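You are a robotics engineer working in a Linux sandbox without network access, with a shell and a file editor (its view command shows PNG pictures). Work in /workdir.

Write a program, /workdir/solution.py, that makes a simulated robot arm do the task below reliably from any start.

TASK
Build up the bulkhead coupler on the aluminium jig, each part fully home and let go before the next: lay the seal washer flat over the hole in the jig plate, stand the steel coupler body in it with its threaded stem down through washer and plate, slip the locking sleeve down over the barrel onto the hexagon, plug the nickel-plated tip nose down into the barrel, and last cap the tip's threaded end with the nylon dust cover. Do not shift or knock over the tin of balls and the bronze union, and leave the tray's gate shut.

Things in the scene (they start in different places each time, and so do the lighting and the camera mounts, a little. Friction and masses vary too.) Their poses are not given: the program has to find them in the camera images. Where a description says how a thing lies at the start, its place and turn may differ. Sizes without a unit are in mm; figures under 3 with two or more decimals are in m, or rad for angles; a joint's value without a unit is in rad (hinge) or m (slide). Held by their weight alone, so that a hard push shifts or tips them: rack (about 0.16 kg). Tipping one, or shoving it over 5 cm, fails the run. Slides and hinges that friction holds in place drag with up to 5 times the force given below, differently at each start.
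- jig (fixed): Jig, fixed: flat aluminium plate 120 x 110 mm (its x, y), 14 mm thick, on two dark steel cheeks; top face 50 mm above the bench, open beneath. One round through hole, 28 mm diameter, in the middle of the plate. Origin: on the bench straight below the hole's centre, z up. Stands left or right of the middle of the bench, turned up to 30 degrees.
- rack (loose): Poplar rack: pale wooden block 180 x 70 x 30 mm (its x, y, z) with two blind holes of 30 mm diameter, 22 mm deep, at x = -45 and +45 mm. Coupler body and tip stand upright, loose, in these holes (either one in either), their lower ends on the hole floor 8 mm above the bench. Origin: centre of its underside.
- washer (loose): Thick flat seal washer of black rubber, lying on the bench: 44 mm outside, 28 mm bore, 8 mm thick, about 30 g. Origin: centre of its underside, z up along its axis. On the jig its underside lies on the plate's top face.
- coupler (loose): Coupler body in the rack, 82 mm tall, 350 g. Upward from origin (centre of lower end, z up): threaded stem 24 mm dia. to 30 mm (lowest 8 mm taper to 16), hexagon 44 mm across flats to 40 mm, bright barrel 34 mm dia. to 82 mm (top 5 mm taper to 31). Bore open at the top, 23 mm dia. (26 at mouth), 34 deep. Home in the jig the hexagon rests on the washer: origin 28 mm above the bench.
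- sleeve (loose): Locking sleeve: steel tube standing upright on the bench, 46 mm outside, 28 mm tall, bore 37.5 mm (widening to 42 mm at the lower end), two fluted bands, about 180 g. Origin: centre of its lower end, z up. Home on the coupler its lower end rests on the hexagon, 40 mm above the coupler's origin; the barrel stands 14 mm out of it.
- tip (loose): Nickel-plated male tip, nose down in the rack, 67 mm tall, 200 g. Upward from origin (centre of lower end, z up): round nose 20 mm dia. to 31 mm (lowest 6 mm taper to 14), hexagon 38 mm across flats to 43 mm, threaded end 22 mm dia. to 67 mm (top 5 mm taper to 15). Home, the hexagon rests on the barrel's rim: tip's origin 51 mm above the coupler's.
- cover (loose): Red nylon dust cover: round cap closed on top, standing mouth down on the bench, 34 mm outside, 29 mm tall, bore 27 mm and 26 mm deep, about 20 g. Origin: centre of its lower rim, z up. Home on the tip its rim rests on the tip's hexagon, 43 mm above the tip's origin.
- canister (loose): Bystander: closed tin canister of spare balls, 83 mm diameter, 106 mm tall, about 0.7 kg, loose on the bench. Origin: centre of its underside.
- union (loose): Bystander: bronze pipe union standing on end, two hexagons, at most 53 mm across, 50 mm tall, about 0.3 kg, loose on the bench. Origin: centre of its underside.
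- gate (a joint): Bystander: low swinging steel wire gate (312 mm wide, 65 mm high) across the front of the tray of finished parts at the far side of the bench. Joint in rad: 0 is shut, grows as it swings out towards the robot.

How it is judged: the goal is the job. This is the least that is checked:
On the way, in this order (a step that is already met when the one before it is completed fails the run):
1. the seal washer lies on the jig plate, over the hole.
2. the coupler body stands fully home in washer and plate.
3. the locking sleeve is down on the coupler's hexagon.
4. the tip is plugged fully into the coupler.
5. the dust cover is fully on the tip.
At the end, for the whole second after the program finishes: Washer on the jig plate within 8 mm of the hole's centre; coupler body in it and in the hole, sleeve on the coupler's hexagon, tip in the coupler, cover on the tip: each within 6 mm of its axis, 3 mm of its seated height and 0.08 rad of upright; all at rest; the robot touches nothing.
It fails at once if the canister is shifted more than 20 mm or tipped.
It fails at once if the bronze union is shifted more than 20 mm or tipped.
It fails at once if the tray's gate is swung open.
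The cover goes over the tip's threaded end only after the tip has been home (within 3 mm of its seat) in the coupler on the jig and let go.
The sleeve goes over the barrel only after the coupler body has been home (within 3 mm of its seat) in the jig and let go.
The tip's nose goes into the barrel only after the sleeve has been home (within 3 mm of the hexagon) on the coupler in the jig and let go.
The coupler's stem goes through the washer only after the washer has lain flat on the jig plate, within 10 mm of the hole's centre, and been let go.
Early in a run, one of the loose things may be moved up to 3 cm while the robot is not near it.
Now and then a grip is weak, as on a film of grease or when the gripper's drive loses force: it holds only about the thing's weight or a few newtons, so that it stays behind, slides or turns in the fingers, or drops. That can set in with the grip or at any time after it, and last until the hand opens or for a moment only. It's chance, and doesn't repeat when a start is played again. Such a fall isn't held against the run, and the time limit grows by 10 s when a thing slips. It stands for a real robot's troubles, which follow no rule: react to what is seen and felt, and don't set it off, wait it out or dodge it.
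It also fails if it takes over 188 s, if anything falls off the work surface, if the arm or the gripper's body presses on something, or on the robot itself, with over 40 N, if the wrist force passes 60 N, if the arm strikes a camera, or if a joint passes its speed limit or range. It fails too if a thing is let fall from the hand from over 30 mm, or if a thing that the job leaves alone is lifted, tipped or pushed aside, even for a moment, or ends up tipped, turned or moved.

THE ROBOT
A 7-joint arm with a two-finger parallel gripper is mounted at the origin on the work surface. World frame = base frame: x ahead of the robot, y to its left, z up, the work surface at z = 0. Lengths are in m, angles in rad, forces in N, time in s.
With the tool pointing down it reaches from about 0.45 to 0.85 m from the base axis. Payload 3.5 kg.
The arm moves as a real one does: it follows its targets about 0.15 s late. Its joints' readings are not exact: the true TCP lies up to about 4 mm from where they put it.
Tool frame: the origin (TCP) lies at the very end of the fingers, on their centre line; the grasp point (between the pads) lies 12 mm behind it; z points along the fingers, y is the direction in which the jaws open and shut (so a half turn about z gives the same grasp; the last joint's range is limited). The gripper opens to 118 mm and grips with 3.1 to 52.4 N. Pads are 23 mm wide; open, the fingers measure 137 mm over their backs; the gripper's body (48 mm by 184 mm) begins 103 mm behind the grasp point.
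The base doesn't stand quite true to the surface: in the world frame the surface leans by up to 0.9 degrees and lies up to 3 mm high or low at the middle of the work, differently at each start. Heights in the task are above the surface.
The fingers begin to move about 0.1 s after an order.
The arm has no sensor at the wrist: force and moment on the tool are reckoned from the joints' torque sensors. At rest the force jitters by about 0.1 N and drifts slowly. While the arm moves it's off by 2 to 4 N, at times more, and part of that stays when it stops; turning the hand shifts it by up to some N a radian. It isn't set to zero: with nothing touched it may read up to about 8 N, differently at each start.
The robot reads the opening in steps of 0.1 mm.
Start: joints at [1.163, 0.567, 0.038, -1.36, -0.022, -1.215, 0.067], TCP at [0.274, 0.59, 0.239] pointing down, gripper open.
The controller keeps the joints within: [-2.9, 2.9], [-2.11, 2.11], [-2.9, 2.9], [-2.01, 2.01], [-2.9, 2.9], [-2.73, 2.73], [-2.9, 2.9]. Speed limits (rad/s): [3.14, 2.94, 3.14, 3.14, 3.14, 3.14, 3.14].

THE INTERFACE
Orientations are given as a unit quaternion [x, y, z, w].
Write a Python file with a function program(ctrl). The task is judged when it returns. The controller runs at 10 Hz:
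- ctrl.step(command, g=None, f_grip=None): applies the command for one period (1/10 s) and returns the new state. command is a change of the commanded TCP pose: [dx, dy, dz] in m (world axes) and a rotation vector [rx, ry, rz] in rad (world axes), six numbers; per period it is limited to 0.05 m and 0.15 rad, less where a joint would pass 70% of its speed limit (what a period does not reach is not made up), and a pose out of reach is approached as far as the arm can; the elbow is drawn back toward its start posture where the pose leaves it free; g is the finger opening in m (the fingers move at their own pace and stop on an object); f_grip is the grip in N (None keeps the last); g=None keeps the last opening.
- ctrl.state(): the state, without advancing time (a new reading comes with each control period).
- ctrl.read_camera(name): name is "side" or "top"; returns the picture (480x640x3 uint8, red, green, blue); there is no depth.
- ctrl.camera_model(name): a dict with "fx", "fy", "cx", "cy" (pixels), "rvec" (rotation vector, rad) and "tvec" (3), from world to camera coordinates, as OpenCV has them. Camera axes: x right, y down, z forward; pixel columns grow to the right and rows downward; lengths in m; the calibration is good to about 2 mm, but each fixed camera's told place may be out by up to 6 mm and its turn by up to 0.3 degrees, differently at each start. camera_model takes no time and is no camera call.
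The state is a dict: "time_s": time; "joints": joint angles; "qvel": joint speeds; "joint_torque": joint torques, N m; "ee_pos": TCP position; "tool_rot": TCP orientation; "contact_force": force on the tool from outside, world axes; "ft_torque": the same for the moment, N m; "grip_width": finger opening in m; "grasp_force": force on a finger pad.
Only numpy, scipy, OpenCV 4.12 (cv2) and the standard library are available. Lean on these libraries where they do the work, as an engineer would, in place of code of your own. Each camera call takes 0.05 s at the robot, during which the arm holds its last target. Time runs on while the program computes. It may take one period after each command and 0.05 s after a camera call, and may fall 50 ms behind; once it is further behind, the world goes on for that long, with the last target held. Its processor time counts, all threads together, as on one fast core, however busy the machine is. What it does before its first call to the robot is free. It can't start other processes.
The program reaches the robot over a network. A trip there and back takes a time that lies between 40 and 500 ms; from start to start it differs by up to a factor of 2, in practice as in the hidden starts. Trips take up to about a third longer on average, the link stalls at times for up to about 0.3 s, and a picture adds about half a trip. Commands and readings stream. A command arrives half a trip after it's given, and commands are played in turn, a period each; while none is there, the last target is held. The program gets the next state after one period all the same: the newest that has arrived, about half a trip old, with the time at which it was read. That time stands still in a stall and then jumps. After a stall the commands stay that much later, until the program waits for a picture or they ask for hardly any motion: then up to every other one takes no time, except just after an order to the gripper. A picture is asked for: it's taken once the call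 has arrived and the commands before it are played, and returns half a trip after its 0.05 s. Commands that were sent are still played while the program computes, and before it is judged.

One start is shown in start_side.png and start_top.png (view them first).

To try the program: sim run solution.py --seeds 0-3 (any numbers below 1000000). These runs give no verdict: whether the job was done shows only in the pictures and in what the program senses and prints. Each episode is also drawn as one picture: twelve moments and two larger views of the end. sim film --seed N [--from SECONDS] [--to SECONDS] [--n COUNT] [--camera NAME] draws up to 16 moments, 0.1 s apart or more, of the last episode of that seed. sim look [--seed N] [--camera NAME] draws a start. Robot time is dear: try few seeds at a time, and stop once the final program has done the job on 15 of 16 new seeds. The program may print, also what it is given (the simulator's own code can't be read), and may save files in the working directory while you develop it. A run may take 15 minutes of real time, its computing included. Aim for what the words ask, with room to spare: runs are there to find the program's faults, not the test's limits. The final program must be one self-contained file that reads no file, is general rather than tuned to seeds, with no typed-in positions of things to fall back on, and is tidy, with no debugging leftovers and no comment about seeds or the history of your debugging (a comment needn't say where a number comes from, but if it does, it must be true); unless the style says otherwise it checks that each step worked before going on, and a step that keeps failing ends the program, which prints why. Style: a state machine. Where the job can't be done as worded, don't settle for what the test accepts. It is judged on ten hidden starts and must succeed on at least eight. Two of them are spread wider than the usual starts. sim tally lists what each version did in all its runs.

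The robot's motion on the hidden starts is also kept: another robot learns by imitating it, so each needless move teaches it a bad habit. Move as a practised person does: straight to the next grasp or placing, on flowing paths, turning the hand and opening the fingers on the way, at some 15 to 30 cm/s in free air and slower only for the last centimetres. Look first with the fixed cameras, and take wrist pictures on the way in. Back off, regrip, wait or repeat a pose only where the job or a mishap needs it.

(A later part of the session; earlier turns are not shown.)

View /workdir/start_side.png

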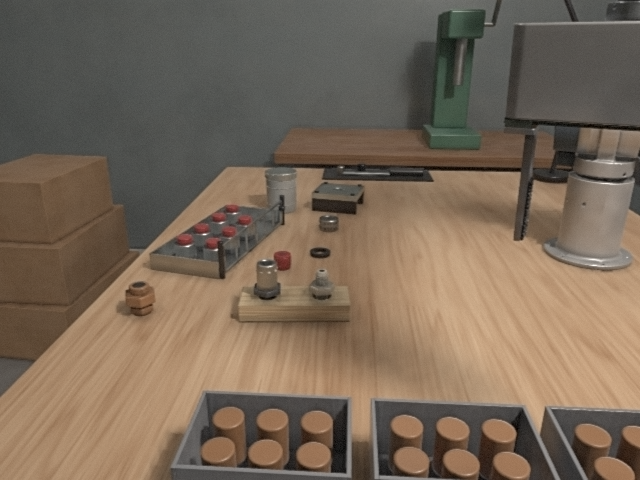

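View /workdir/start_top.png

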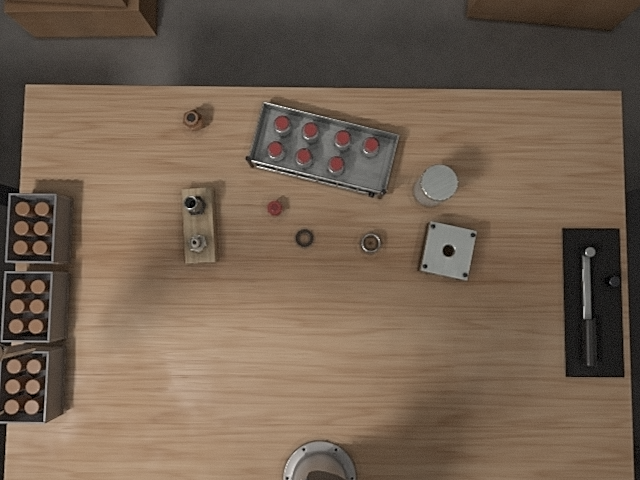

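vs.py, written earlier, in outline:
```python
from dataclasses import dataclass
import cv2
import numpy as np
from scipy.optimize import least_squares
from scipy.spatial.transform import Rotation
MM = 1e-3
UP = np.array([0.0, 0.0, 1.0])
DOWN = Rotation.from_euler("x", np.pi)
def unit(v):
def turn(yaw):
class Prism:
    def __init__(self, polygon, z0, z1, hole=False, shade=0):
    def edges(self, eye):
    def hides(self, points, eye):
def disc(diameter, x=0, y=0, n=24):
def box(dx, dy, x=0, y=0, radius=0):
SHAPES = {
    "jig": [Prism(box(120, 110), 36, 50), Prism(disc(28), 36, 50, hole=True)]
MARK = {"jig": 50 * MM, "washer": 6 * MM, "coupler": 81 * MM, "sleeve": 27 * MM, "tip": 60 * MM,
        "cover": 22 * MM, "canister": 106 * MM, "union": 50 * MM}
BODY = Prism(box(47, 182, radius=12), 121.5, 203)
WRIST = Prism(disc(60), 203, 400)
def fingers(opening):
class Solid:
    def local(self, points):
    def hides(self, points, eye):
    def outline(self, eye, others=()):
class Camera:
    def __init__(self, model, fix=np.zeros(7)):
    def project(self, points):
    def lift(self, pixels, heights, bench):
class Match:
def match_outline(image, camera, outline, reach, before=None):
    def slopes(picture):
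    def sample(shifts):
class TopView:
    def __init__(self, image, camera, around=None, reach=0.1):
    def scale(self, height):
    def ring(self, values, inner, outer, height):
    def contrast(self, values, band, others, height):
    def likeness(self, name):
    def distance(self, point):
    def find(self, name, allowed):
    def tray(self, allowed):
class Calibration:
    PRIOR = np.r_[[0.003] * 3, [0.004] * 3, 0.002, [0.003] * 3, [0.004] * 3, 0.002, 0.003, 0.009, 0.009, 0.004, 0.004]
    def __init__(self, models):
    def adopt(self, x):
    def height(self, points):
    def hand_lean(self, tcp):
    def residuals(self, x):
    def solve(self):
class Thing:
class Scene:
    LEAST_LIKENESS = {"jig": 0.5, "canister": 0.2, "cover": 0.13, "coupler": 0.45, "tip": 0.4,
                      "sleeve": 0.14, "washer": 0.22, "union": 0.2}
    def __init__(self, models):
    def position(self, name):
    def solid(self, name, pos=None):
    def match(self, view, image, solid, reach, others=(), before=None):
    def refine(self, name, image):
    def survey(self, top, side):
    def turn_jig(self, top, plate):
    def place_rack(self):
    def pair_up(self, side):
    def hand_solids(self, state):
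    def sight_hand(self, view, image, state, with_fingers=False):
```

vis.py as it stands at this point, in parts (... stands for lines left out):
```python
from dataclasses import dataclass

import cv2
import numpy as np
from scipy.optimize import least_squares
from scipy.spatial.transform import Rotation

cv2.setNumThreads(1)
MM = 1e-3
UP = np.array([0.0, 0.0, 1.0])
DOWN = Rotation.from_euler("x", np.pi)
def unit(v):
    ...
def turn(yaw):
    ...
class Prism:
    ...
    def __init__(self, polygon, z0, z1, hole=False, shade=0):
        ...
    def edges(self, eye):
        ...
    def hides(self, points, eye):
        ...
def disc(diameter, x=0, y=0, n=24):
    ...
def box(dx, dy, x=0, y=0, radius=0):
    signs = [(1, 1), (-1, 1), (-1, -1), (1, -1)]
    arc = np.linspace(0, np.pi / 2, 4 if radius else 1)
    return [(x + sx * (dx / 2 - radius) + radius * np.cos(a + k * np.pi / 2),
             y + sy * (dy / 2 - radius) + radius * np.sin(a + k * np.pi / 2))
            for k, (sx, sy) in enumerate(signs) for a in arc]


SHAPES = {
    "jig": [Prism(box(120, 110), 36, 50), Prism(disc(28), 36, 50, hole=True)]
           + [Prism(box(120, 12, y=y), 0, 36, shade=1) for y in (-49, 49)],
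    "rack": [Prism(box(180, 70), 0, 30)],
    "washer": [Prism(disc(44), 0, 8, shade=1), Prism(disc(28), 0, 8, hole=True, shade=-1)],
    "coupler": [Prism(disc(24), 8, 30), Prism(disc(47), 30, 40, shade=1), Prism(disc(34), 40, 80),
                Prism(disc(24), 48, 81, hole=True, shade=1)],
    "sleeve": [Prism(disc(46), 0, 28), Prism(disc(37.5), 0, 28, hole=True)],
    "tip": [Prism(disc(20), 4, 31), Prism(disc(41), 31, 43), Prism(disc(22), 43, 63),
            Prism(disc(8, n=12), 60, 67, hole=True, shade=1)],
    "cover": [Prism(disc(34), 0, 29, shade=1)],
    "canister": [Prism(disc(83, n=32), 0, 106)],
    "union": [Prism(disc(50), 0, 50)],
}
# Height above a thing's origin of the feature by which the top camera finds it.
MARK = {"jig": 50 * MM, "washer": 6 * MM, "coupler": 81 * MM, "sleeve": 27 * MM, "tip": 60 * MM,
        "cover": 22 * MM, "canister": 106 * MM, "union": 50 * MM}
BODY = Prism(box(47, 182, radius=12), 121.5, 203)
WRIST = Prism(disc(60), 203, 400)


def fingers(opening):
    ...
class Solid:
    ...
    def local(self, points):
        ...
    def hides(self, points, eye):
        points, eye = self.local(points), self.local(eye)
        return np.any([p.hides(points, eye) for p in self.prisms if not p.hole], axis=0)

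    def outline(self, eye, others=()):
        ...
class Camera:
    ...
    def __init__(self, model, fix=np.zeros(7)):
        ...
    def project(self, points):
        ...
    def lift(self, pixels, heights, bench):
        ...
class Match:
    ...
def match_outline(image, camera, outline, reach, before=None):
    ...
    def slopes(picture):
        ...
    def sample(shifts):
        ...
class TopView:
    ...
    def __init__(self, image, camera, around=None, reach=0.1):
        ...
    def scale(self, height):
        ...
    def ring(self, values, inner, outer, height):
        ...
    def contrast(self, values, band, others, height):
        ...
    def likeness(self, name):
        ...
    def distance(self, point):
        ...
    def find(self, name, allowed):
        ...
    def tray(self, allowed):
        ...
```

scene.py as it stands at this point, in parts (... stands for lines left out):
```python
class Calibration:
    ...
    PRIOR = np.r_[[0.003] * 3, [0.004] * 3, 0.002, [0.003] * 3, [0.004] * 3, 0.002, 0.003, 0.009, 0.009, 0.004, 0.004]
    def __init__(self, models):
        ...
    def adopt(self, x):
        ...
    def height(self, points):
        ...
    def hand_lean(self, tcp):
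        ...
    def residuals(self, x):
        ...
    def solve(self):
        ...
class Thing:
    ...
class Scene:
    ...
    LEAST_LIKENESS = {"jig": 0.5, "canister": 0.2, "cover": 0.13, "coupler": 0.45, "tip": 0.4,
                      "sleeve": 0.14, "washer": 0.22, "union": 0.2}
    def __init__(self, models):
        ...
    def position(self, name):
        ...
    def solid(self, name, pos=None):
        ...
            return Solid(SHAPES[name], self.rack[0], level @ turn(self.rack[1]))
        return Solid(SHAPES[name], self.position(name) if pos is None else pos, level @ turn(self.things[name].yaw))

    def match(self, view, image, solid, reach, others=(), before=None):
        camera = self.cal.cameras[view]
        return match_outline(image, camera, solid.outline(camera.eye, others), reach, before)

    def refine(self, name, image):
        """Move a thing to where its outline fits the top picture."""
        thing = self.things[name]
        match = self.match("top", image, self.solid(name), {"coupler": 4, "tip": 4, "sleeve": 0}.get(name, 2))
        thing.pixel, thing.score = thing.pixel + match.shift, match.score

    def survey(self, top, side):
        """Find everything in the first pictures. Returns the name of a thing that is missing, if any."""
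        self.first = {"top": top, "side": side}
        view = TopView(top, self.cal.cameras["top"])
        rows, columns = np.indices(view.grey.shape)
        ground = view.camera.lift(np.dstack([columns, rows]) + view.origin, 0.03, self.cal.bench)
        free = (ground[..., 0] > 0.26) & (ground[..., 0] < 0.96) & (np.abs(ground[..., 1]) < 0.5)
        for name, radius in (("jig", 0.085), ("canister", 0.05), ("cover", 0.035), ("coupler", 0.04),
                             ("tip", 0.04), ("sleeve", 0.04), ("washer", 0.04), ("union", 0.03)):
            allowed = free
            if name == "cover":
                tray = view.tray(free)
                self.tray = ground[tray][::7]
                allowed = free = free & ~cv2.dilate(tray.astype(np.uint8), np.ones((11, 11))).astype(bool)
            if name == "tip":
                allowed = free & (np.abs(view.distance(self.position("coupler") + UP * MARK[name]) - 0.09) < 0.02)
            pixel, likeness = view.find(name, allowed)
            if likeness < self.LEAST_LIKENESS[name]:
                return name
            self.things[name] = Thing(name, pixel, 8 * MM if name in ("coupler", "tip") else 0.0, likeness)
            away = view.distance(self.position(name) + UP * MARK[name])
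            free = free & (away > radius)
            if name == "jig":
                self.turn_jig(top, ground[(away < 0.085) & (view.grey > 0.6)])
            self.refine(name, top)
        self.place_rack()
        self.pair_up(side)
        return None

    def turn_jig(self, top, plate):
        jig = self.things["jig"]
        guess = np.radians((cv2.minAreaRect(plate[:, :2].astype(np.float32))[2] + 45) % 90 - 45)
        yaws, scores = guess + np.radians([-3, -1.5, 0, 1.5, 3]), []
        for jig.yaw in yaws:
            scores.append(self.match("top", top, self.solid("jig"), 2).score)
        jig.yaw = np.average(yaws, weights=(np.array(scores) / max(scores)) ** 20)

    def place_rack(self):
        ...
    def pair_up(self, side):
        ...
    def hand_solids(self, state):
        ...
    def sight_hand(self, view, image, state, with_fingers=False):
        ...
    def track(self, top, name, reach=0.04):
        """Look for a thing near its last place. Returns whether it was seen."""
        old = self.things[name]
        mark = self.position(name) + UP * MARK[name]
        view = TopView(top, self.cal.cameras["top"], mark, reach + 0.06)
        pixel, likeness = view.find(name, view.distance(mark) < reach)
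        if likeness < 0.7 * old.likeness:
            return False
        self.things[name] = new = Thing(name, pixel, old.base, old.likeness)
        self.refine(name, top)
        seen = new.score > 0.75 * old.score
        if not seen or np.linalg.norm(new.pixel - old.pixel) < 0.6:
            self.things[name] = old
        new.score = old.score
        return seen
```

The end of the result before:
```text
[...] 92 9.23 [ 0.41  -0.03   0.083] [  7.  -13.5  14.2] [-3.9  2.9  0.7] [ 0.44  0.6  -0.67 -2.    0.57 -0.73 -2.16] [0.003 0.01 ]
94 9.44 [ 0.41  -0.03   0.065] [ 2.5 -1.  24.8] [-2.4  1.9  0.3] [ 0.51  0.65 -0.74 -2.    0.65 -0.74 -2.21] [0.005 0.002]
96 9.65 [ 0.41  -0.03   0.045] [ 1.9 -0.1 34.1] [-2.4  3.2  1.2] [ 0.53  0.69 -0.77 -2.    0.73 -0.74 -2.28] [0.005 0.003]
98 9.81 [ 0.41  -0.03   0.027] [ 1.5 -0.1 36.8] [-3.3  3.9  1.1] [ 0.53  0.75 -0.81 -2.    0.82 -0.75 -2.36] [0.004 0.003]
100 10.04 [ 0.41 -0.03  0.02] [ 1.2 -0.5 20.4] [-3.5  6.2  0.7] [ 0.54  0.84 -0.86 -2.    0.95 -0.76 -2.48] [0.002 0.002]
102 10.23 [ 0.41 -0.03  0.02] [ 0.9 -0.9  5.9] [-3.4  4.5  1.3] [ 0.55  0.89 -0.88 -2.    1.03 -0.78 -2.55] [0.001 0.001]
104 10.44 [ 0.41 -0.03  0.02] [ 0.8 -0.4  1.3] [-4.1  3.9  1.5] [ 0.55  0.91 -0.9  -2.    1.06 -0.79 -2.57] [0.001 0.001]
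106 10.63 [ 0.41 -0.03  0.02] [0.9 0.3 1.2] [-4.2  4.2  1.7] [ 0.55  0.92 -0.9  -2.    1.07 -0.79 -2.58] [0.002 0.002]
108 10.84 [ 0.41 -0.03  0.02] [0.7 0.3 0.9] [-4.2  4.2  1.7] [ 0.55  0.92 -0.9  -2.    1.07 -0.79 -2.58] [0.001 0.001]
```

```bash
cd /workdir; python3 - <<'E'
s=open('vis.py').read()
s=s.replace('''# Height above''','''JIG_FACE = [Prism(box(120, 110), 36, 50, hole=True), Prism(disc(28), 36, 50, hole=True)] \\
    + [Prism(disc(9.5, x, y, 12), 50, 53, hole=True, shade=1) for x in (-48, 48) for y in (-47.7, 47.7)]
# Height above''')
s=s.replace("return np.any([p.hides(points, eye) for p in self.prisms if not p.hole], axis=0)","return sum((p.hides(points, eye) for p in self.prisms if not p.hole), np.zeros(len(points))) > 0")
s=s.replace('"cover": 22 * MM','"cover": 18 * MM')
open('vis.py','w').write(s)
s=open('scene.py').read()
s=s.replace('''        match = self.match("top", image, self.solid(name), {"coupler": 4, "tip": 4, "sleeve": 0}.get(name, 2))
        thing.pixel, thing.score = thing.pixel + match.shift, match.score
''','''        match = self.match_top(name, image)
        thing.pixel, thing.score = thing.pixel + match.shift, match.score
''').replace('''    def refine(self''','''    def match_top(self, name, image):
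        solid = self.solid(name)
        if name == "jig":
            solid.prisms = JIG_FACE
        # The colour maps place sleeve and cover better than their edges do.
        return self.match("top", image, solid, {"coupler": 4, "tip": 4, "sleeve": 0, "cover": 0}.get(name, 2))

    def refine(self''').replace('''self.match("top", top, self.solid("jig"), 2).score''','''self.match_top("jig", top).score''')
s=s.replace('''                self.tray = ground[tray][::7]
''','''                self.tray = ground[::3, ::3][cv2.dilate(tray.astype(np.uint8), np.ones((7, 7)))[::3, ::3] > 0]
                self.tray[:, 2] = 0.09
''')
s=s.replace('''        new.score = old.score
        return seen
''','''        new.score = old.score
        return seen

    def put(self, name, origin, base):
        """Note that a thing now stands with its origin at this point, `base` above the bench."""
        thing = self.things[name]
        thing.pixel, thing.base = self.cal.cameras["top"].project(origin + self.cal.normal * MARK[name]), base

    def obstacles(self, but=None):
        """Points on the tops of all things but one."""
        clouds = [self.tray]
        for name in [*self.things, "rack"]:
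            if name != but:
                solid = self.solid(name)
                clouds += [np.c_[p.rim[::2] * share, np.full(len(p.rim[::2]), p.z1)] @ solid.rot.T + solid.pos
                           for p in solid.prisms if not p.hole for share in (1, 0.5)]
        return np.concatenate(clouds)
''')
open('scene.py','w').write(s)
E
cat > job.py <<'E'

# ---------------------------------------------------------------- motion

PERIOD = 0.1
CRUISE, ACCELERATION, TURN_RATE = 0.30, 0.8, 1.3
FULL_OPENING = 0.118


def gaps(cloud, xy, yaw, opening):
    """Level distances of points from the fingers' span and from the gripper's body."""
    local = np.abs((cloud[:, :2] - xy) @ turn(yaw)[:2, :2])
    return [np.linalg.norm((local - half).clip(0), axis=1) for half in ([0.0115, opening / 2 + 0.0095], [0.024, 0.092])]


def safe_height(cloud, xy, yaw, opening, load, margin):
    """Lowest TCP height at which hand and load (radius, overhang below the TCP) pass over the points."""
    to_fingers, to_body = gaps(cloud, xy, yaw, opening)
    to_load = np.linalg.norm(cloud[:, :2] - xy, axis=1) - load[0]
    tops = cloud[:, 2] + 0.025
    return max(np.max(tops[gap < margin] + drop, initial=0)
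               for gap, drop in ((to_fingers, 0), (to_body, -0.107), (to_load, load[1])))


def last_joint(pos, yaw):
    """Roughly the last joint's angle; close to the base the elbow swings out and adds to it."""
    return np.arctan2(pos[1], pos[0]) - yaw - np.clip((0.5 - np.hypot(*pos[:2])) * 11, 0, 1.3)


def has_turn_to_spare(pos, yaw):
    return -2.45 < last_joint(pos, yaw) < 2.65


class Arm:
    """Keeps the commanded pose and plays smooth moves."""

    def __init__(self, ctrl):
        self.ctrl = ctrl
        self.state = ctrl.state()
        self.pos = self.state["ee_pos"].copy()
        self.rot = Rotation.from_quat(self.state["tool_rot"])
        self.yaw = (self.rot * DOWN).as_euler("ZYX")[0]
        self.opening = FULL_OPENING
        self.order = {}

    def grip(self, opening=None, force=None):
        """Give the gripper an order with the next step."""
        self.opening = self.opening if opening is None else opening
        self.order = {"g": self.opening, "f_grip": force or self.order.get("f_grip")}

    def step(self, pos=None, rot=None):
        pos, rot = self.pos if pos is None else pos, self.rot if rot is None else rot
        self.state = self.ctrl.step(np.r_[pos - self.pos, (rot * self.rot.inv()).as_rotvec()], **self.order)
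        self.pos, self.rot, self.order = pos, rot, {}

    def wait(self, done, limit):
        """Hold the pose until done() or for `limit` seconds. Returns done()."""
        for _ in range(round(limit / PERIOD)):
            if done():
                break
            self.step()
        return done()

    def picture(self, view):
        image = self.ctrl.read_camera(view)
        self.state = self.ctrl.state()
        return image

    def lag(self):
        return self.pos - self.state["ee_pos"]

    def follow(self, path, limits, rot, turned, end_speed=0.0, each=None):
        """Run along a dense path within its speed limits, turning by the shares `turned` towards rot.

        each(index) is called after every step; the move is broken off, and False returned, if it returns True."""
        lengths = np.linalg.norm(np.diff(path, axis=0), axis=1) + 1e-9
        swing, start = (rot * self.rot.inv()).as_rotvec(), self.rot
        heading = np.diff(path, axis=0) / lengths[:, None]
        bend = np.r_[0, np.linalg.norm(np.diff(heading, axis=0), axis=1) / lengths[1:], 0]
        speeds = np.minimum(limits, np.sqrt(1.5 * ACCELERATION / (bend + 1e-9)).clip(0.06))
        speeds[1:] = np.minimum(speeds[1:], TURN_RATE * lengths / (np.diff(turned) * np.linalg.norm(swing) + 1e-12))
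        speeds[0], speeds[-1] = 0, min(speeds[-1], end_speed)
        for i, length in enumerate(lengths):
            speeds[i + 1] = min(speeds[i + 1], np.sqrt(speeds[i] ** 2 + 2 * ACCELERATION * length))
        for i, length in reversed(list(enumerate(lengths))):
            speeds[i] = min(speeds[i], np.sqrt(speeds[i + 1] ** 2 + 2 * ACCELERATION * length))
        times = np.r_[0, np.cumsum(2 * lengths / (speeds[1:] + speeds[:-1] + 1e-9))]
        for t in np.linspace(0, times[-1], int(np.ceil(times[-1] / PERIOD)) + 1)[1:]:
            pos = np.array([np.interp(t, times, axis) for axis in path.T])
            self.step(pos, Rotation.from_rotvec(swing * np.interp(t, times, turned)) * start)
            if each and each(np.searchsorted(times, t)):
                return False
        return True

    def shift(self, goal, speed, each=None):
        """Straight move."""
        return self.follow(np.linspace(self.pos, goal, 30), np.full(30, speed), self.rot, np.linspace(0, 1, 30), 0, each)

    def lower(self, goal, axis, mouth, speed, seat):
        """Sink along the axis towards goal until something pushes back. Returns whether it did.

        The move goes below `mouth` only once the arm is on the axis, and creeps from just above `seat` on;
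        both are distances above the goal."""
        forces, waited = [self.state["contact_force"][2]], 0
        left = (self.pos - goal) @ axis
        for _ in range(150):
            pace = np.clip((left - seat - 2 * MM) * 5, 0.012, speed)
            astray = np.linalg.norm(np.cross(self.state["ee_pos"] - goal, axis))
            if left - pace * PERIOD < mouth <= left + 1e-6 and astray > 2 * MM and waited < 8:
                pace, waited = (left - mouth) / PERIOD, waited + 1
            left = max(0.0, left - pace * PERIOD)
            self.step(goal + axis * left)
            force = self.state["contact_force"][2]
            if force > np.median(forces[-7:]) + 5 or force > forces[0] + 10:
                return True
            forces.append(force)
            waited += left == 0
            if left == 0 and (self.lag() @ axis > -1.5 * MM or waited > 12):
                break
        return False


# ---------------------------------------------------------------- the job

@dataclass(frozen=True)
class Part:
    name: str
    width: float      # where it is gripped
    grip: float       # height of the TCP above its origin
    height: float
    radius: float
    seat: float       # height of its origin above the bench when home
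    mouth: float      # the same when it first meets the stack


PARTS = [Part(name, *np.array(sizes) * MM) for name, *sizes in (
    ("washer", 44, 2.5, 8, 22, 50, 50),
    ("coupler", 34, 50, 82, 26, 28, 58),
    ("sleeve", 46, 7, 28, 23, 68, 110),
    ("tip", 22, 48, 67, 22, 79, 110),
    ("cover", 34, 8, 29, 17, 122, 146),
)]
CARRY_GRIP, INSERT_GRIP = 30.0, 12.0
MOST_TRIES = 5


class State(Enum):
    SURVEY = auto()
    CALIBRATE = auto()
    APPROACH = auto()
    GRASP = auto()
    CARRY = auto()
    INSERT = auto()
    RELEASE = auto()
    RELOCATE = auto()
    WITHDRAW = auto()
    DONE = auto()
    FAILED = auto()


class Job:
    """The state machine: one method for each state, which returns the next state."""

    def __init__(self, ctrl):
        self.ctrl = ctrl
        self.scene = Scene({view: ctrl.camera_model(view) for view in ("top", "side")})
        self.cal = self.scene.cal
        self.arm = None
        self.index = 0
        self.tries = Counter()
        self.home_yaw = np.pi / 2
        self.clear = 0.0        # height to which the hand must rise straight before it moves across
        self.reason = ""

    def run(self):
        state = State.SURVEY
        while state not in (State.DONE, State.FAILED):
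            state = getattr(self, state.name.lower())()
        print("Assembly finished." if state is State.DONE else f"Stopped: {self.reason}.")

    @property
    def part(self):
        return PARTS[self.index]

    def fail(self, reason):
        self.reason = reason
        return State.FAILED

    def retry(self, trouble, state):
        """Count a mishap with the present part, and go on with `state` unless there were too many."""
        self.tries[self.index] += 1
        print(f"{self.arm.state['time_s']:.1f} s: {self.part.name} {trouble}")
        return state if self.tries[self.index] <= MOST_TRIES else self.fail(f"the {self.part.name} {trouble} again")

    def on_stack(self, height):
        return self.scene.position("jig") + self.cal.normal * height

    def holding(self):
        return self.arm.state["grip_width"] > self.part.width - 5 * MM

    def choose_grasp(self, tcp):
        """Yaw and opening with room around the part, and the jaws as nearly along x as that allows."""
        cloud = self.scene.obstacles(but=self.part.name)
        cloud = cloud[np.linalg.norm(cloud[:, :2] - tcp[:2], axis=1) < 0.15]
        by_fingers, by_body = cloud[:, 2] > tcp[2] - 8 * MM, cloud[:, 2] > tcp[2] + 0.09
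        options = []
        for swing in np.radians(np.arange(-170, 171, 10)):
            for play in (30 * MM, 18 * MM):
                yaw, opening = self.home_yaw + swing, self.part.width + play
                to_fingers, to_body = gaps(cloud, tcp[:2], yaw, opening)
                room = min(np.min(to_fingers[by_fingers], initial=0.02), np.min(to_body[by_body], initial=0.02))
                cost = (0.02 - room) * 200 + abs(swing) - play * 60 + 100 * (not has_turn_to_spare(tcp, yaw))
                options.append((cost, yaw, opening))
        return min(options)[1:]

    def travel(self, goal, yaw, opening=None, carrying=False, end_speed=0.0):
        """Rise clear, arc over whatever is in the way and come down on goal. Returns False if the load is lost."""
        arm, part = self.arm, self.part
        cloud = self.scene.obstacles(but=part.name if carrying else None)
        load = (part.radius, part.grip) if carrying else (-1, 0)
        span = max(arm.opening, opening or 0, part.width)
        u = np.linspace(0, 1, 60)
        across = u * u * (3 - 2 * u)
        xy = arm.pos[:2] + across[:, None] * (goal - arm.pos)[:2]
        margins = 0.008 + np.minimum(0.02, np.minimum(across, 1 - across) * np.linalg.norm(xy[-1] - xy[0]))
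        floor = np.array([safe_height(cloud, *sample, span, load, margin) for *sample, margin in
                          zip(xy[::3], (arm.yaw + (yaw - arm.yaw) * across)[::3], margins[::3])])
        low, high = max(arm.pos[2] + MM, self.clear, floor[0] - 0.015), max(goal[2] + MM, floor[-1] - 0.015)
        floor = floor - 0.015 * (margins[::3] < 0.028)
        rises = np.arange(0.02, 0.4, 0.01)
        first, second = (grid.reshape(-1, 1) for grid in np.meshgrid(rises, rises))
        arcs = low + (high - low) * across + 3 * u * (1 - u) * ((1 - u) * first + u * second)
        costs = np.hypot(np.diff(arcs), np.linalg.norm(np.diff(xy, axis=0), axis=1)).sum(1) \
            + 50 * (floor - arcs[:, ::3]).max(1).clip(0) + 0.1 * arcs.mean(1)
        path = np.r_[np.linspace(arm.pos, [*xy[0], low], 15)[:-1], np.c_[xy, arcs[costs.argmin()]],
                     np.linspace([*xy[-1], high], goal, 15)[1:]]
        limits = np.minimum(CRUISE, 0.05 + 3.5 * np.linalg.norm(path - goal, axis=1))
        limits[:15] = 0.12 if carrying else 0.2

        def each(index):
            if opening and index > 20 and arm.opening != opening:
                arm.grip(opening)
            return carrying and not self.holding()

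        level = Rotation.from_rotvec(np.cross(UP, self.cal.normal))
        arrived = arm.follow(path, limits, level * Rotation.from_euler("z", yaw) * DOWN,
                             np.r_[np.zeros(14), across, np.ones(14)], end_speed, each)
        arm.yaw += (((arm.rot * DOWN).as_euler("ZYX")[0] - yaw + np.pi) % (2 * np.pi) - np.pi) + yaw - arm.yaw
        self.clear = 0.0
        return arrived

    def look_from_top(self):
        """Update the calibration and the places of the things that are still to be fetched or avoided."""
        top = self.arm.picture("top")
        self.scene.sight_hand("top", top, self.arm.state)
        waiting = [part.name for part in PARTS[self.index:]]
        seen = {name for name in waiting + ["canister", "union"] if self.scene.track(top, name)}
        if "coupler" in seen and "tip" in seen:
            self.scene.place_rack()
        return top, seen

    def look_from_side(self):
        side = self.arm.picture("side")
        self.scene.sight_hand("side", side, self.arm.state, with_fingers=abs(np.sin(self.arm.yaw)) > 0.85)
        self.cal.solve()
        return side

    def survey(self):
        missing = self.scene.survey(self.ctrl.read_camera("top"), self.ctrl.read_camera("side"))
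        self.arm = Arm(self.ctrl)
        if missing:
            return self.fail(f"the {missing} is not to be seen")
        if not all(has_turn_to_spare(self.scene.position(name), self.home_yaw) for name in ["jig"] + [p.name for p in PARTS]):
            self.home_yaw = -np.pi / 2
        return State.CALIBRATE

    def calibrate(self):
        """Stop on the way to the washer, where both cameras see the hand and the washer is still in view."""
        washer = self.scene.position("washer")
        stop = np.array([np.clip(washer[0], 0.47, 0.62), max(washer[1] + 0.13, 0.07), 0.15])
        self.arm.glide(stop, self.home_yaw)
        self.arm.wait(lambda: np.linalg.norm(self.arm.lag()) < 0.012, 0.5)
        self.look_from_top()
        self.look_from_side()
        return State.APPROACH

    def approach(self):
        part, axis = self.part, self.cal.normal
        tcp = self.scene.position(part.name) + axis * part.grip
        yaw, opening = self.choose_grasp(tcp)
        above = part.height - part.grip
        self.travel(tcp + axis * (above + 10 * MM), yaw, opening, end_speed=0.06)
        if self.arm.lower(tcp, axis, above + 3 * MM, 0.06, 0.0):
            print("touch in approach", (self.arm.state["ee_pos"] - tcp) * 1000)
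            self.arm.shift(self.arm.state["ee_pos"] + axis * 1.5 * MM, 0.03)
        return State.GRASP

    def grasp(self):
        arm, part = self.arm, self.part
        arm.grip(part.width - 12 * MM, CARRY_GRIP)
        arm.step()
        self.look_from_top()
        self.look_from_side()
        arm.wait(lambda: arm.state["grasp_force"] > 0.5 * CARRY_GRIP or not self.holding(), 1.0)
        self.clear = arm.pos[2] + (0.028 if self.scene.things[part.name].base else 0.01)
        if abs(arm.state["grip_width"] - part.width) > 3 * MM:
            return self.retry("was not gripped squarely", State.RELOCATE)
        return State.CARRY

    def carry(self):
        part = self.part
        if not self.travel(self.on_stack(part.mouth + part.grip + 0.014), self.home_yaw, carrying=True, end_speed=0.05):
            return self.retry("slipped from the fingers", State.RELOCATE)
        return State.INSERT

    def insert(self):
        arm, part, axis = self.arm, self.part, self.cal.normal
        home = self.on_stack(part.seat + part.grip)
        arm.grip(force=INSERT_GRIP)
        felt = arm.lower(home - axis * 4 * MM, axis, part.mouth - part.seat + 8 * MM, 0.045, 4 * MM)
        print(part.name, "felt", felt, (arm.state["ee_pos"] - home) * 1000)
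        arm.step(arm.pos + axis * min(0, arm.lag() @ axis + 0.3 * MM) * -1)
        return State.RELEASE

    def release(self):
        arm, part = self.arm, self.part
        arm.grip(part.width + 18 * MM)
        arm.step()
        self.scene.put(part.name, self.on_stack(part.seat), part.seat)
        self.index += 1
        self.look_from_top()
        self.look_from_side()
        arm.wait(lambda: arm.state["grip_width"] > part.width + 10 * MM, 1.0)
        self.clear = self.on_stack(part.seat + part.height + 0.01)[2]
        return State.APPROACH if self.index < len(PARTS) else State.WITHDRAW

    def relocate(self):
        self.arm.wait(lambda: False, 0.5)
        self.look_from_top()
        self.look_from_side()
        return self.fail("lost")

    def withdraw(self):
        self.arm.shift(self.arm.pos + UP * 0.06, 0.2)
        self.arm.picture("side")
        return State.DONE


def program(ctrl):
    Job(ctrl).run()
E
python3 - <<'E'
s=open('/workdir/job.py').read()
s=s.replace('''    def shift(self, goal, speed, each=None):
        """Straight move."""
        return self.follow(np.linspace(self.pos, goal, 30), np.full(30, speed), self.rot, np.linspace(0, 1, 30), 0, each)
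''','''    def shift(self, goal, speed, rot=None):
        """Straight move."""
        self.follow(np.linspace(self.pos, goal, 60), np.full(60, speed), self.rot if rot is None else rot, np.linspace(0, 1, 60))
''').replace("        self.arm.glide(stop, self.home_yaw)\n","        self.arm.shift(stop, CRUISE, Rotation.from_euler(\"z\", self.home_yaw) * DOWN)\n        self.arm.yaw = self.home_yaw\n")
open('/workdir/job.py','w').write(s)
s=open('/workdir/vis.py').read()
s=s.replace("from dataclasses import dataclass\n","from collections import Counter\nfrom dataclasses import dataclass\nfrom enum import Enum, auto\n")
open('/workdir/vis.py','w').write(s)
E
cat > wrap.py <<'E'

# ---- development logging
import pickle as _pk, time as _t
class _Ctl:
    def __init__(s,c): s.c=c;s.log=[];s.pics=[];s.job=None;s.tag='';s.t=_t.process_time()
    def state(s): return s.c.state()
    def camera_model(s,n): return s.c.camera_model(n)
    def step(s,cmd,**k):
        cpu=_t.process_time()-s.t
        r=s.c.step(cmd,**k); a=s.job.arm
        s.log.append(dict(r,cmd=a.pos+cmd[:3],k=k,tag=s.tag,cpu=cpu)); s.t=_t.process_time(); return r
    def read_camera(s,n):
        im=s.c.read_camera(n); s.pics.append(dict(view=n,im=im,s=s.c.state(),tag=s.tag,x=s.job.cal.x.copy(),i=len(s.log))); return im
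def program(ctrl):
    c=_Ctl(ctrl); j=Job(c); c.job=j
    for st in State:
        n=st.name.lower()
        if hasattr(j,n):
            def w(f=getattr(j,n),n=n):
                c.tag=f'{n}:{PARTS[min(j.index,4)].name}'; return f()
            setattr(j,n,w)
    try: j.run()
    finally:
        m={v:ctrl.camera_model(v) for v in('top','side')}
        name='r_%05d'%(abs(hash(float(m['top']['tvec'][0])))%100000)
        print(name)
        _pk.dump(dict(log=c.log,pics=c.pics,m=m,x=j.cal.x,hand=j.cal.hand,pairs=j.cal.pairs),open('/workdir/data/%s.pkl'%name,'wb'))
E
cat > mk.sh <<'E'
cd /workdir; cat vis.py scene.py > vs.py; cat vis.py scene.py job.py > solution.py; cat solution.py wrap.py > dev.py
E
sh mk.sh; python3 t6.py | head -24| cut -c1-200; time sim run dev.py --seeds 0-1
```

```text
None 0.53 bench [ 0.3  -2.95 10.98] sc [0.78 0.47 0.5  0.63 0.51 0.62 0.65 0.36] rack 0.0922
     [(50, -0.0, 0.3), (6, 0.7, -0.4), (18, -0.4, -0.4), (106, 0.2, 0.1), (27, 0.4, 0.2), (89, 0.0, 0.0), (68, -0.6, -0.1)]
None 0.47 bench [  0.86 -15.49  -2.23] sc [0.75 0.4  0.55 0.57 0.53 0.56 0.68 0.4 ] rack 0.0893
     [(50, 0.0, 0.0), (6, -0.3, -0.5), (18, -0.2, -0.1), (106, -0.1, 0.2), (27, 0.5, 0.5), (89, 0.2, -0.1), (68, -0.1, 0.1)]
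None 0.37 bench [-0.21 11.37 -0.68] sc [0.65 0.5  0.46 0.59 0.53 0.58 0.6  0.37] rack 0.0885
     [(50, 0.0, 0.3), (6, -0.0, -0.6), (18, 0.2, 0.2), (106, -0.7, -0.5), (89, -0.2, 0.1), (68, 1.2, 0.3)]
None 0.44 bench [ -0.38 -11.51  -2.2 ] sc [0.72 0.55 0.4  0.64 0.54 0.56 0.67 0.29] rack 0.0897
     [(50, -0.2, -0.0), (6, 0.1, -0.5), (18, -0.0, 0.1), (106, -0.5, -0.2), (27, 0.3, 0.4), (89, 0.5, -0.3), (68, -0.0, 0.8)]
None 0.43 bench [-0.19  6.62 13.38] sc [0.73 0.5  0.5  0.63 0.46 0.56 0.68 0.34] rack 0.0921
     [(50, -0.1, -0.0), (6, -0.2, -0.3), (18, 0.2, -0.4), (106, 0.1, 0.3), (27, 0.1, 0.4), (89, -0.2, -0.2), (68, 0.6, 0.3)]
None 0.49 bench [ 0.53 -3.47 11.12] sc [0.7  0.41 0.5  0.57 0.51 0.55 0.71 0.33] rack 0.0912
     [(50, 0.1, -0.0), (6, 0.2, -0.5), (18, -0.0, 0.1), (106, -0.1, 0.2), (27, 0.0, -0.1), (89, 0.0, 0.1), (68, -0.3, -0.0)]
None 0.45 bench [ 0.53 -2.58  2.91] sc [0.61 0.42 0.35 0.55 0.53 0.53 0.61 0.34] rack 0.0906
     [(50, 0.1, 0.2), (6, 0.0, -0.4), (18, -0.2, 0.4), (106, 0.1, 0.1), (27, -0.0, -0.4), (89, -0.1, 0.2), (68, -0.0, -0.2)]
None 0.49 bench [-1.98 -6.85 -2.44] sc [0.75 0.42 0.41 0.67 0.52 0.65 0.57 0.34] rack 0.089
     [(50, 0.3, 0.0), (6, -0.1, -0.1), (18, -0.0, -0.3), (106, -0.1, -0.1), (27, 0.0, 0.7), (89, -0.1, -0.2), (68, 0.0, 0.1)]
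None 0.46 bench [ 0.58 -0.42 12.54] sc [0.68 0.58 0.54 0.61 0.47 0.64 0.65 0.33] rack 0.0911
     [(50, -0.1, 0.2), (6, -0.0, -0.3), (18, 0.3, -0.1), (106, 0.0, 0.1), (27, 0.1, 0.0), (89, 0.0, -0.0), (68, -0.4, 0.1)]
None 0.47 bench [ 1.31 -5.22 -0.51] sc [0.71 0.45 0.46 0.55 0.57 0.63 0.67 0.32] rack 0.0901
     [(50, 0.0, 0.2), (6, -0.2, -0.5), (18, -0.7, -0.1), (106, 0.4, 0.2), (27, -0.3, -0.3), (89, 0.3, -0.0), (68, 0.0, 0.8)]
None 0.47 bench [-0.82 -6.28  3.54] sc [0.66 0.44 0.37 0.55 0.48 0.48 0.61 0.38] rack 0.088
     [(50, -0.0, 0.1), (6, -0.1, -0.2), (18, 0.0, -0.0), (106, -0.1, -0.1), (27, 0.3, 0.2), (89, 0.1, -0.3), (68, -0.2, 0.2)]
None 0.51 bench [ 0.38  7.78 -1.05] sc [0.65 0.45 0.49 0.6  0.58 0.61 0.7  0.4 ] rack 0.0903
     [(50, -0.0, -0.3), (6, -0.2, -0.4), (18, -0.1, 0.1), (106, 0.1, 0.5), (27, 0.1, -0.0), (89, -0.0, -0.1), (68, 0.2, 0.3)]
seed 0: ran (8.94 s, 0.42 s of it while the program computed)
  peaks (forces smoothed over 0.04 s; joint_speed as a share of its limit): {'wrist_N': 1.05, 'joint_speed': 0.49}
  printed:
    6.6 s: washer was not gripped squarely
    Stopped: lost.
    r_57852
seed 1: stopped at 6.40 s: the force at the wrist passed 60 N (6.4 s, 0.38 s of it while the program computed)
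  peaks (forces smoothed over 0.04 s; joint_speed as a share of its limit): {'wrist_N': 60.1, 'joint_speed': 0.25}
  printed:
    6.1 s: washer was not gripped squarely
seed 0 drawn, picture: /workdir/pics/film_16_0.png
seed 1 drawn, picture: /workdir/pics/film_16_1.png
2 run

real	0m13.180s
user	0m0.024s
sys	0m0.010s
```

```bash
cd /workdir; cat > show.py <<'E'
import pickle,sys,numpy as np
np.set_printoptions(precision=1,suppress=True,linewidth=200,floatmode='fixed')
d=pickle.load(open(f'data/r_{sys.argv[1]}.pkl','rb'));a,b=float(sys.argv[2]),float(sys.argv[3])
for i,l in enumerate(d['log']):
    for p in d['pics']:
        if p['i']==i and a<=l['time_s']<=b:print('   pic',p['view'],round(p['s']['time_s'],2),p['s']['ee_pos']*1000,round(p['s']['grip_width']*1000,1))
    if a<=l['time_s']<=b:print('%.2f'%l['time_s'],l['tag'],l['cmd']*1000,(l['ee_pos']-l['cmd'])*1000,l['contact_force'],'%.1f %.1f'%(l['grip_width']*1000,l['grasp_force']),l['k'] or '','cpu%.2f'%l['cpu'] if l['cpu']>.05 else '')
E
python3 show.py 57852 2.5 9; ls -t data | head -3
```

View /workdir/pics/film_16_1.png

```text
2.58 calibrate:washer [457.3 136.4 155.7] [-28.1  75.6  16.7] [-0.5  3.7 -4.4] 117.9 0.0  
2.68 calibrate:washer [464.3 119.3 152.6] [-23.8  66.2  16.4] [-1.9  3.0 -4.9] 117.9 0.0  
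2.78 calibrate:washer [467.8 110.4 151.0] [-16.8  49.2  13.4] [-1.6  3.3 -5.6] 117.9 0.0  
2.88 calibrate:washer [470.0 105.1 150.0] [-10.9  33.8  10.5] [-1.7  2.3 -4.8] 117.9 0.0  
2.98 calibrate:washer [470.0 105.1 150.0] [-5.3 17.1  7.0] [-1.3  3.2 -4.5] 117.9 0.0  
3.08 calibrate:washer [470.0 105.1 150.0] [-2.3  7.1  4.8] [-0.3  3.3 -5.0] 117.9 0.0  
   pic top 3.33 [468.9 105.7 150.6] 117.9
   pic side 3.59 [468.7 105.5 149.6] 117.9
3.77 approach:washer [469.7 104.0 152.9] [-0.9  1.0 -3.5] [-2.2  2.9 -4.7] 117.9 0.0  cpu0.14
3.88 approach:washer [467.4  95.9 150.1] [ 2.4  9.2 -0.2] [-2.1  2.6 -4.5] 117.9 0.0  
3.98 approach:washer [463.7  83.1 140.9] [ 6.8 21.4  9.3] [-2.8  3.2 -4.5] 117.9 0.0 {'g': np.float64(0.074), 'f_grip': None} 
4.08 approach:washer [458.6  65.6 126.1] [12.6 34.3 24.0] [-2.1  4.3 -3.8] 117.9 0.0  
4.18 approach:washer [452.8  45.4 107.2] [16.5 44.4 38.3] [-2.1  4.1 -4.2] 105.2 0.0  
4.28 approach:washer [447.1  25.6  87.6] [18.5 50.7 49.1] [-1.2  3.5 -3.6] 85.2 0.0  
4.38 approach:washer [441.8   7.3  68.1] [18.4 49.5 51.2] [-3.3  2.5 -5.0] 75.1 0.0  
4.48 approach:washer [437.9  -6.2  52.8] [16.1 41.6 47.5] [-2.1  3.3 -3.4] 74.2 0.0  
4.58 approach:washer [435.3 -15.4  41.3] [13.4 33.4 41.5] [-2.1  3.0 -4.7] 74.1 0.0  
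4.68 approach:washer [433.5 -21.6  32.6] [ 9.9 22.0 31.3] [-3.0  2.4 -4.3] 73.9 0.0  
4.78 approach:washer [432.4 -25.4  25.9] [ 7.5 13.6 24.2] [-2.7  2.4 -4.9] 73.9 0.0  
4.88 approach:washer [432.0 -26.6  20.5] [ 5.8  6.6 19.2] [-2.4  2.5 -4.6] 73.9 0.0  
4.98 approach:washer [432.0 -26.6  14.5] [ 4.6  1.9 17.3] [-2.6  2.6 -5.0] 73.9 0.0  
5.08 approach:washer [432.0 -26.6  13.5] [ 4.1 -0.2 12.1] [-2.4  2.6 -4.2] 73.9 0.0  
5.18 approach:washer [432.0 -26.6  13.5] [ 4.0 -0.8  6.4] [-3.2  1.9 -4.0] 73.9 0.0  
5.27 approach:washer [432.0 -26.6  13.5] [ 2.6 -1.0  2.8] [-2.5  1.8 -3.7] 73.9 0.0  
5.38 approach:washer [432.0 -26.6  13.5] [ 1.4 -1.0  1.0] [-2.5  2.7 -4.0] 73.9 0.0  
5.48 approach:washer [432.0 -26.5  10.2] [ 1.1 -1.1  4.0] [-2.3  2.4 -4.0] 73.9 0.0  
5.57 approach:washer [432.0 -26.5   8.6] [ 0.9 -1.1  5.5] [-2.4  2.1 -3.9] 73.9 0.0  
5.68 approach:washer [432.0 -26.5   7.4] [ 0.9 -0.6  4.9] [-2.3  1.9 -3.9] 73.9 0.0  
5.78 approach:washer [432.0 -26.5   6.2] [ 0.6 -0.3  3.8] [-2.3  2.2 -3.9] 73.9 0.0  
5.88 approach:washer [432.0 -26.5   5.0] [ 0.5 -0.1  3.1] [-2.0  2.4 -4.1] 73.9 0.0  
5.97 approach:washer [432.0 -26.5   5.0] [0.5 0.1 2.1] [-2.1  2.0 -3.9] 73.9 0.0  
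6.08 approach:washer [432.0 -26.5   5.0] [0.6 0.2 0.8] [-2.1  2.9 -4.6] 73.9 0.0  
6.17 grasp:washer [432.0 -26.5   5.0] [0.5 0.2 0.3] [-2.3  2.9 -4.4] 73.9 0.0 {'g': np.float64(0.032), 'f_grip': 30.0} 
   pic top 6.41 [432.6 -26.2   5.1] 58.0
   pic side 6.63 [432.6 -26.2   5.1] 39.4
6.73 relocate:washer [432.0 -26.5   5.0] [0.6 0.3 0.1] [-1.8  2.7 -4.2] 39.4 29.8  cpu0.07
6.83 relocate:washer [432.0 -26.5   5.0] [0.6 0.3 0.1] [-2.2  2.9 -4.4] 39.4 29.8  
6.92 relocate:washer [432.0 -26.5   5.0] [0.6 0.3 0.1] [-2.0  2.9 -4.7] 39.4 29.8  
7.03 relocate:washer [432.0 -26.5   5.0] [0.6 0.2 0.1] [-1.9  2.5 -4.5] 39.4 29.8  
7.13 relocate:washer [432.0 -26.5   5.0] [0.6 0.3 0.1] [-2.1  2.7 -4.6] 39.4 29.8  
r_57852.pkl
p2.pkl
p0_1799226906382.pkl
```

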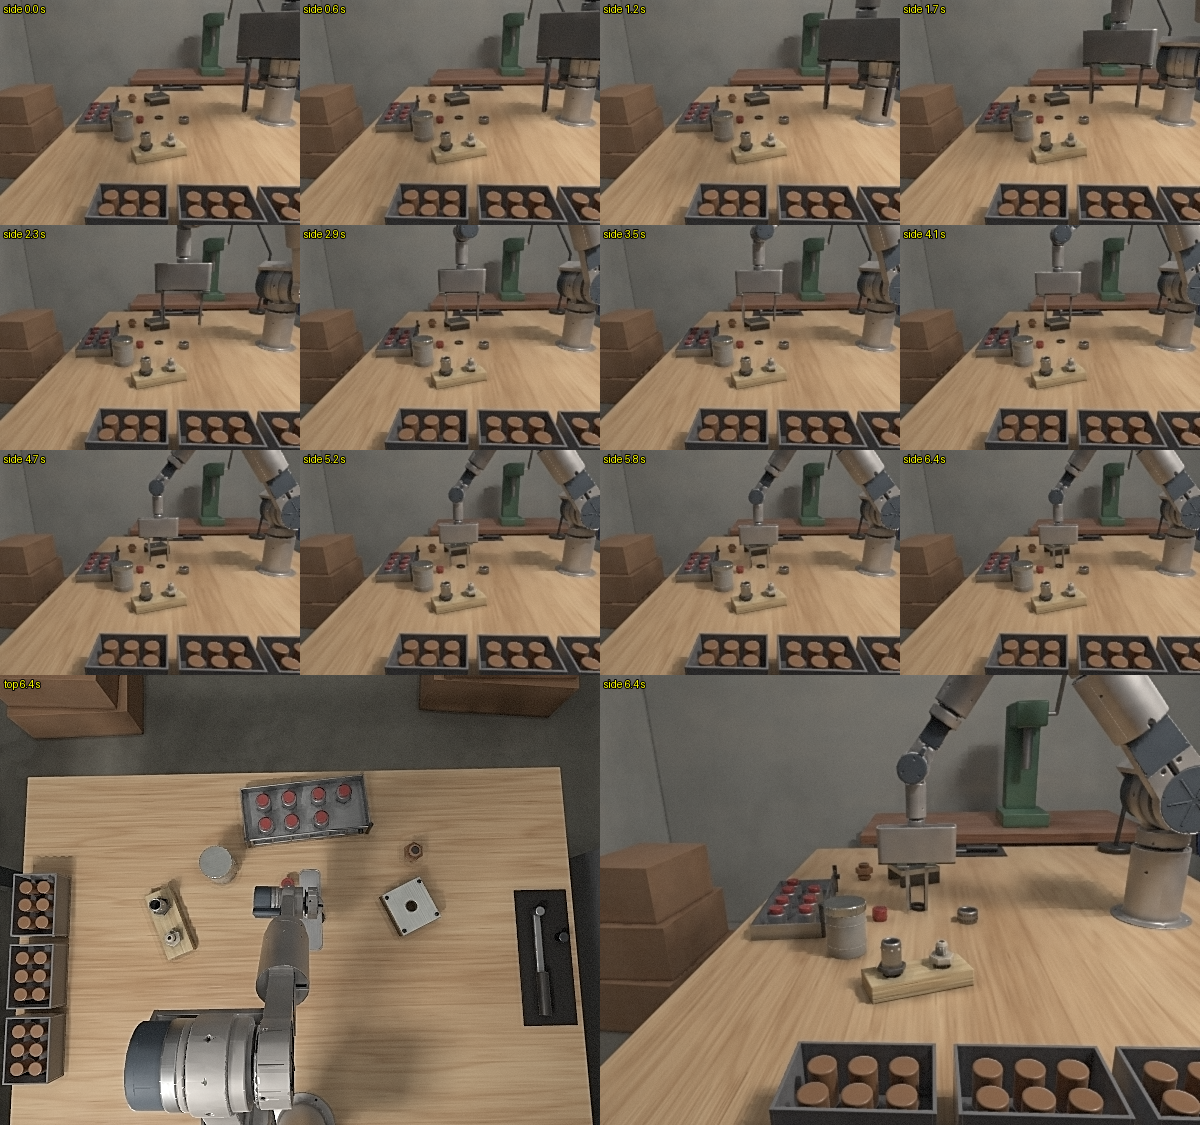

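```bash
cd /workdir; sim film --seed 0 --from 3.2 --to 6.6 --n 12 --camera side;  sim film --seed 1 --from 5.5 --to 6.4 --n 4 --camera side; cat > pv.py <<'E'
import pickle,sys,numpy as np,cv2
from vs import *
d=pickle.load(open(f'data/r_{sys.argv[1]}.pkl','rb'));out=[]
for p in d['pics']:
    if len(sys.argv)>2 and not float(sys.argv[2])<=p['s']['time_s']<=float(sys.argv[3]):continue
    im=p['im'][:,:,::-1]
    if p['view']=='top': z=cv2.resize(im[90:390,130:530],(400,300))
    else:
        c=Camera(d['m']['side']).project(p['s']['ee_pos']).astype(int).clip([67,50],[570,400]);z=cv2.resize(im[c[1]-50:c[1]+50,c[0]-67:c[0]+67],(400,300),interpolation=cv2.INTER_CUBIC)
    cv2.putText(z,'%s %.1f'%(p['tag'],p['s']['time_s']),(2,14),0,.5,(0,255,255));out.append(z)
while len(out)%4:out.append(out[0]*0)
cv2.imwrite('z.png',np.vstack([np.hstack(out[i:i+4]) for i in range(0,len(out),4)]))
E
python3 pv.py 57852
```

View /workdir/z.png

```text
picture: /workdir/pics/part_0_0.png
picture: /workdir/pics/part_1_1.png
```

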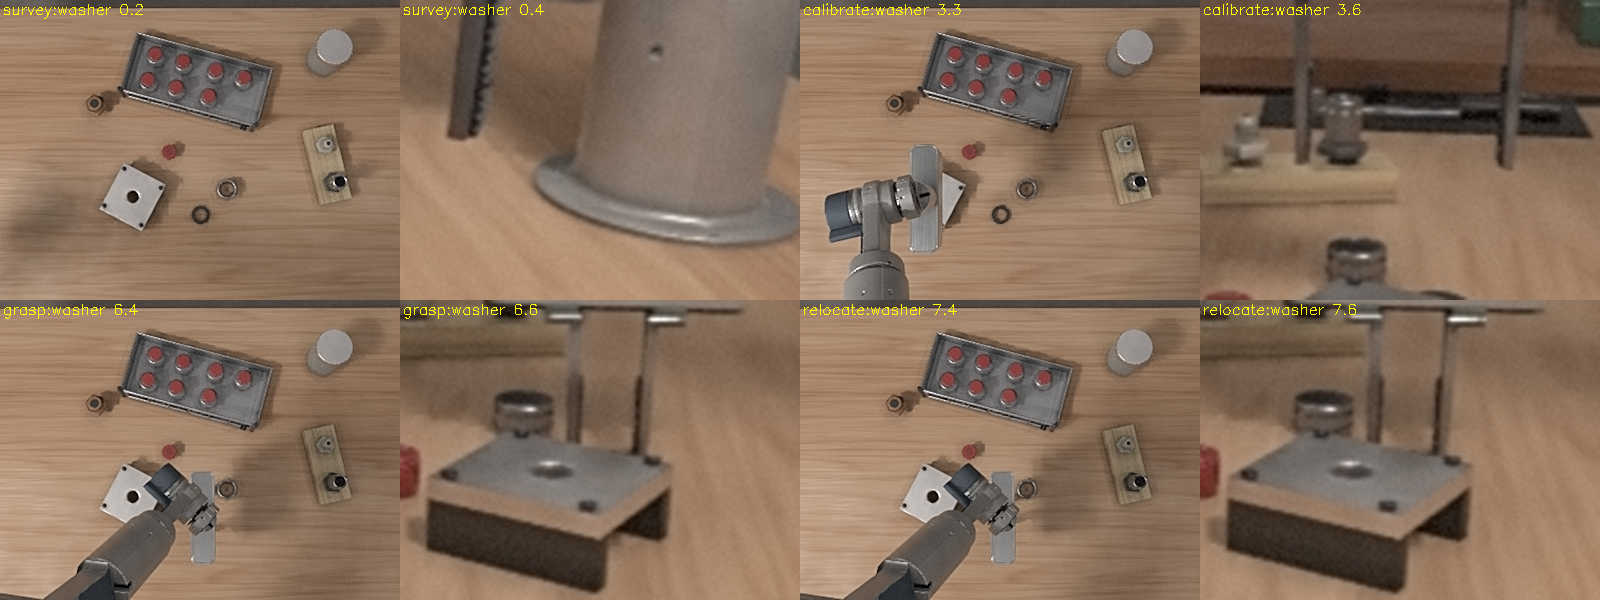

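View /workdir/pics/part_1_1.png

View /workdir/pics/part_0_0.png

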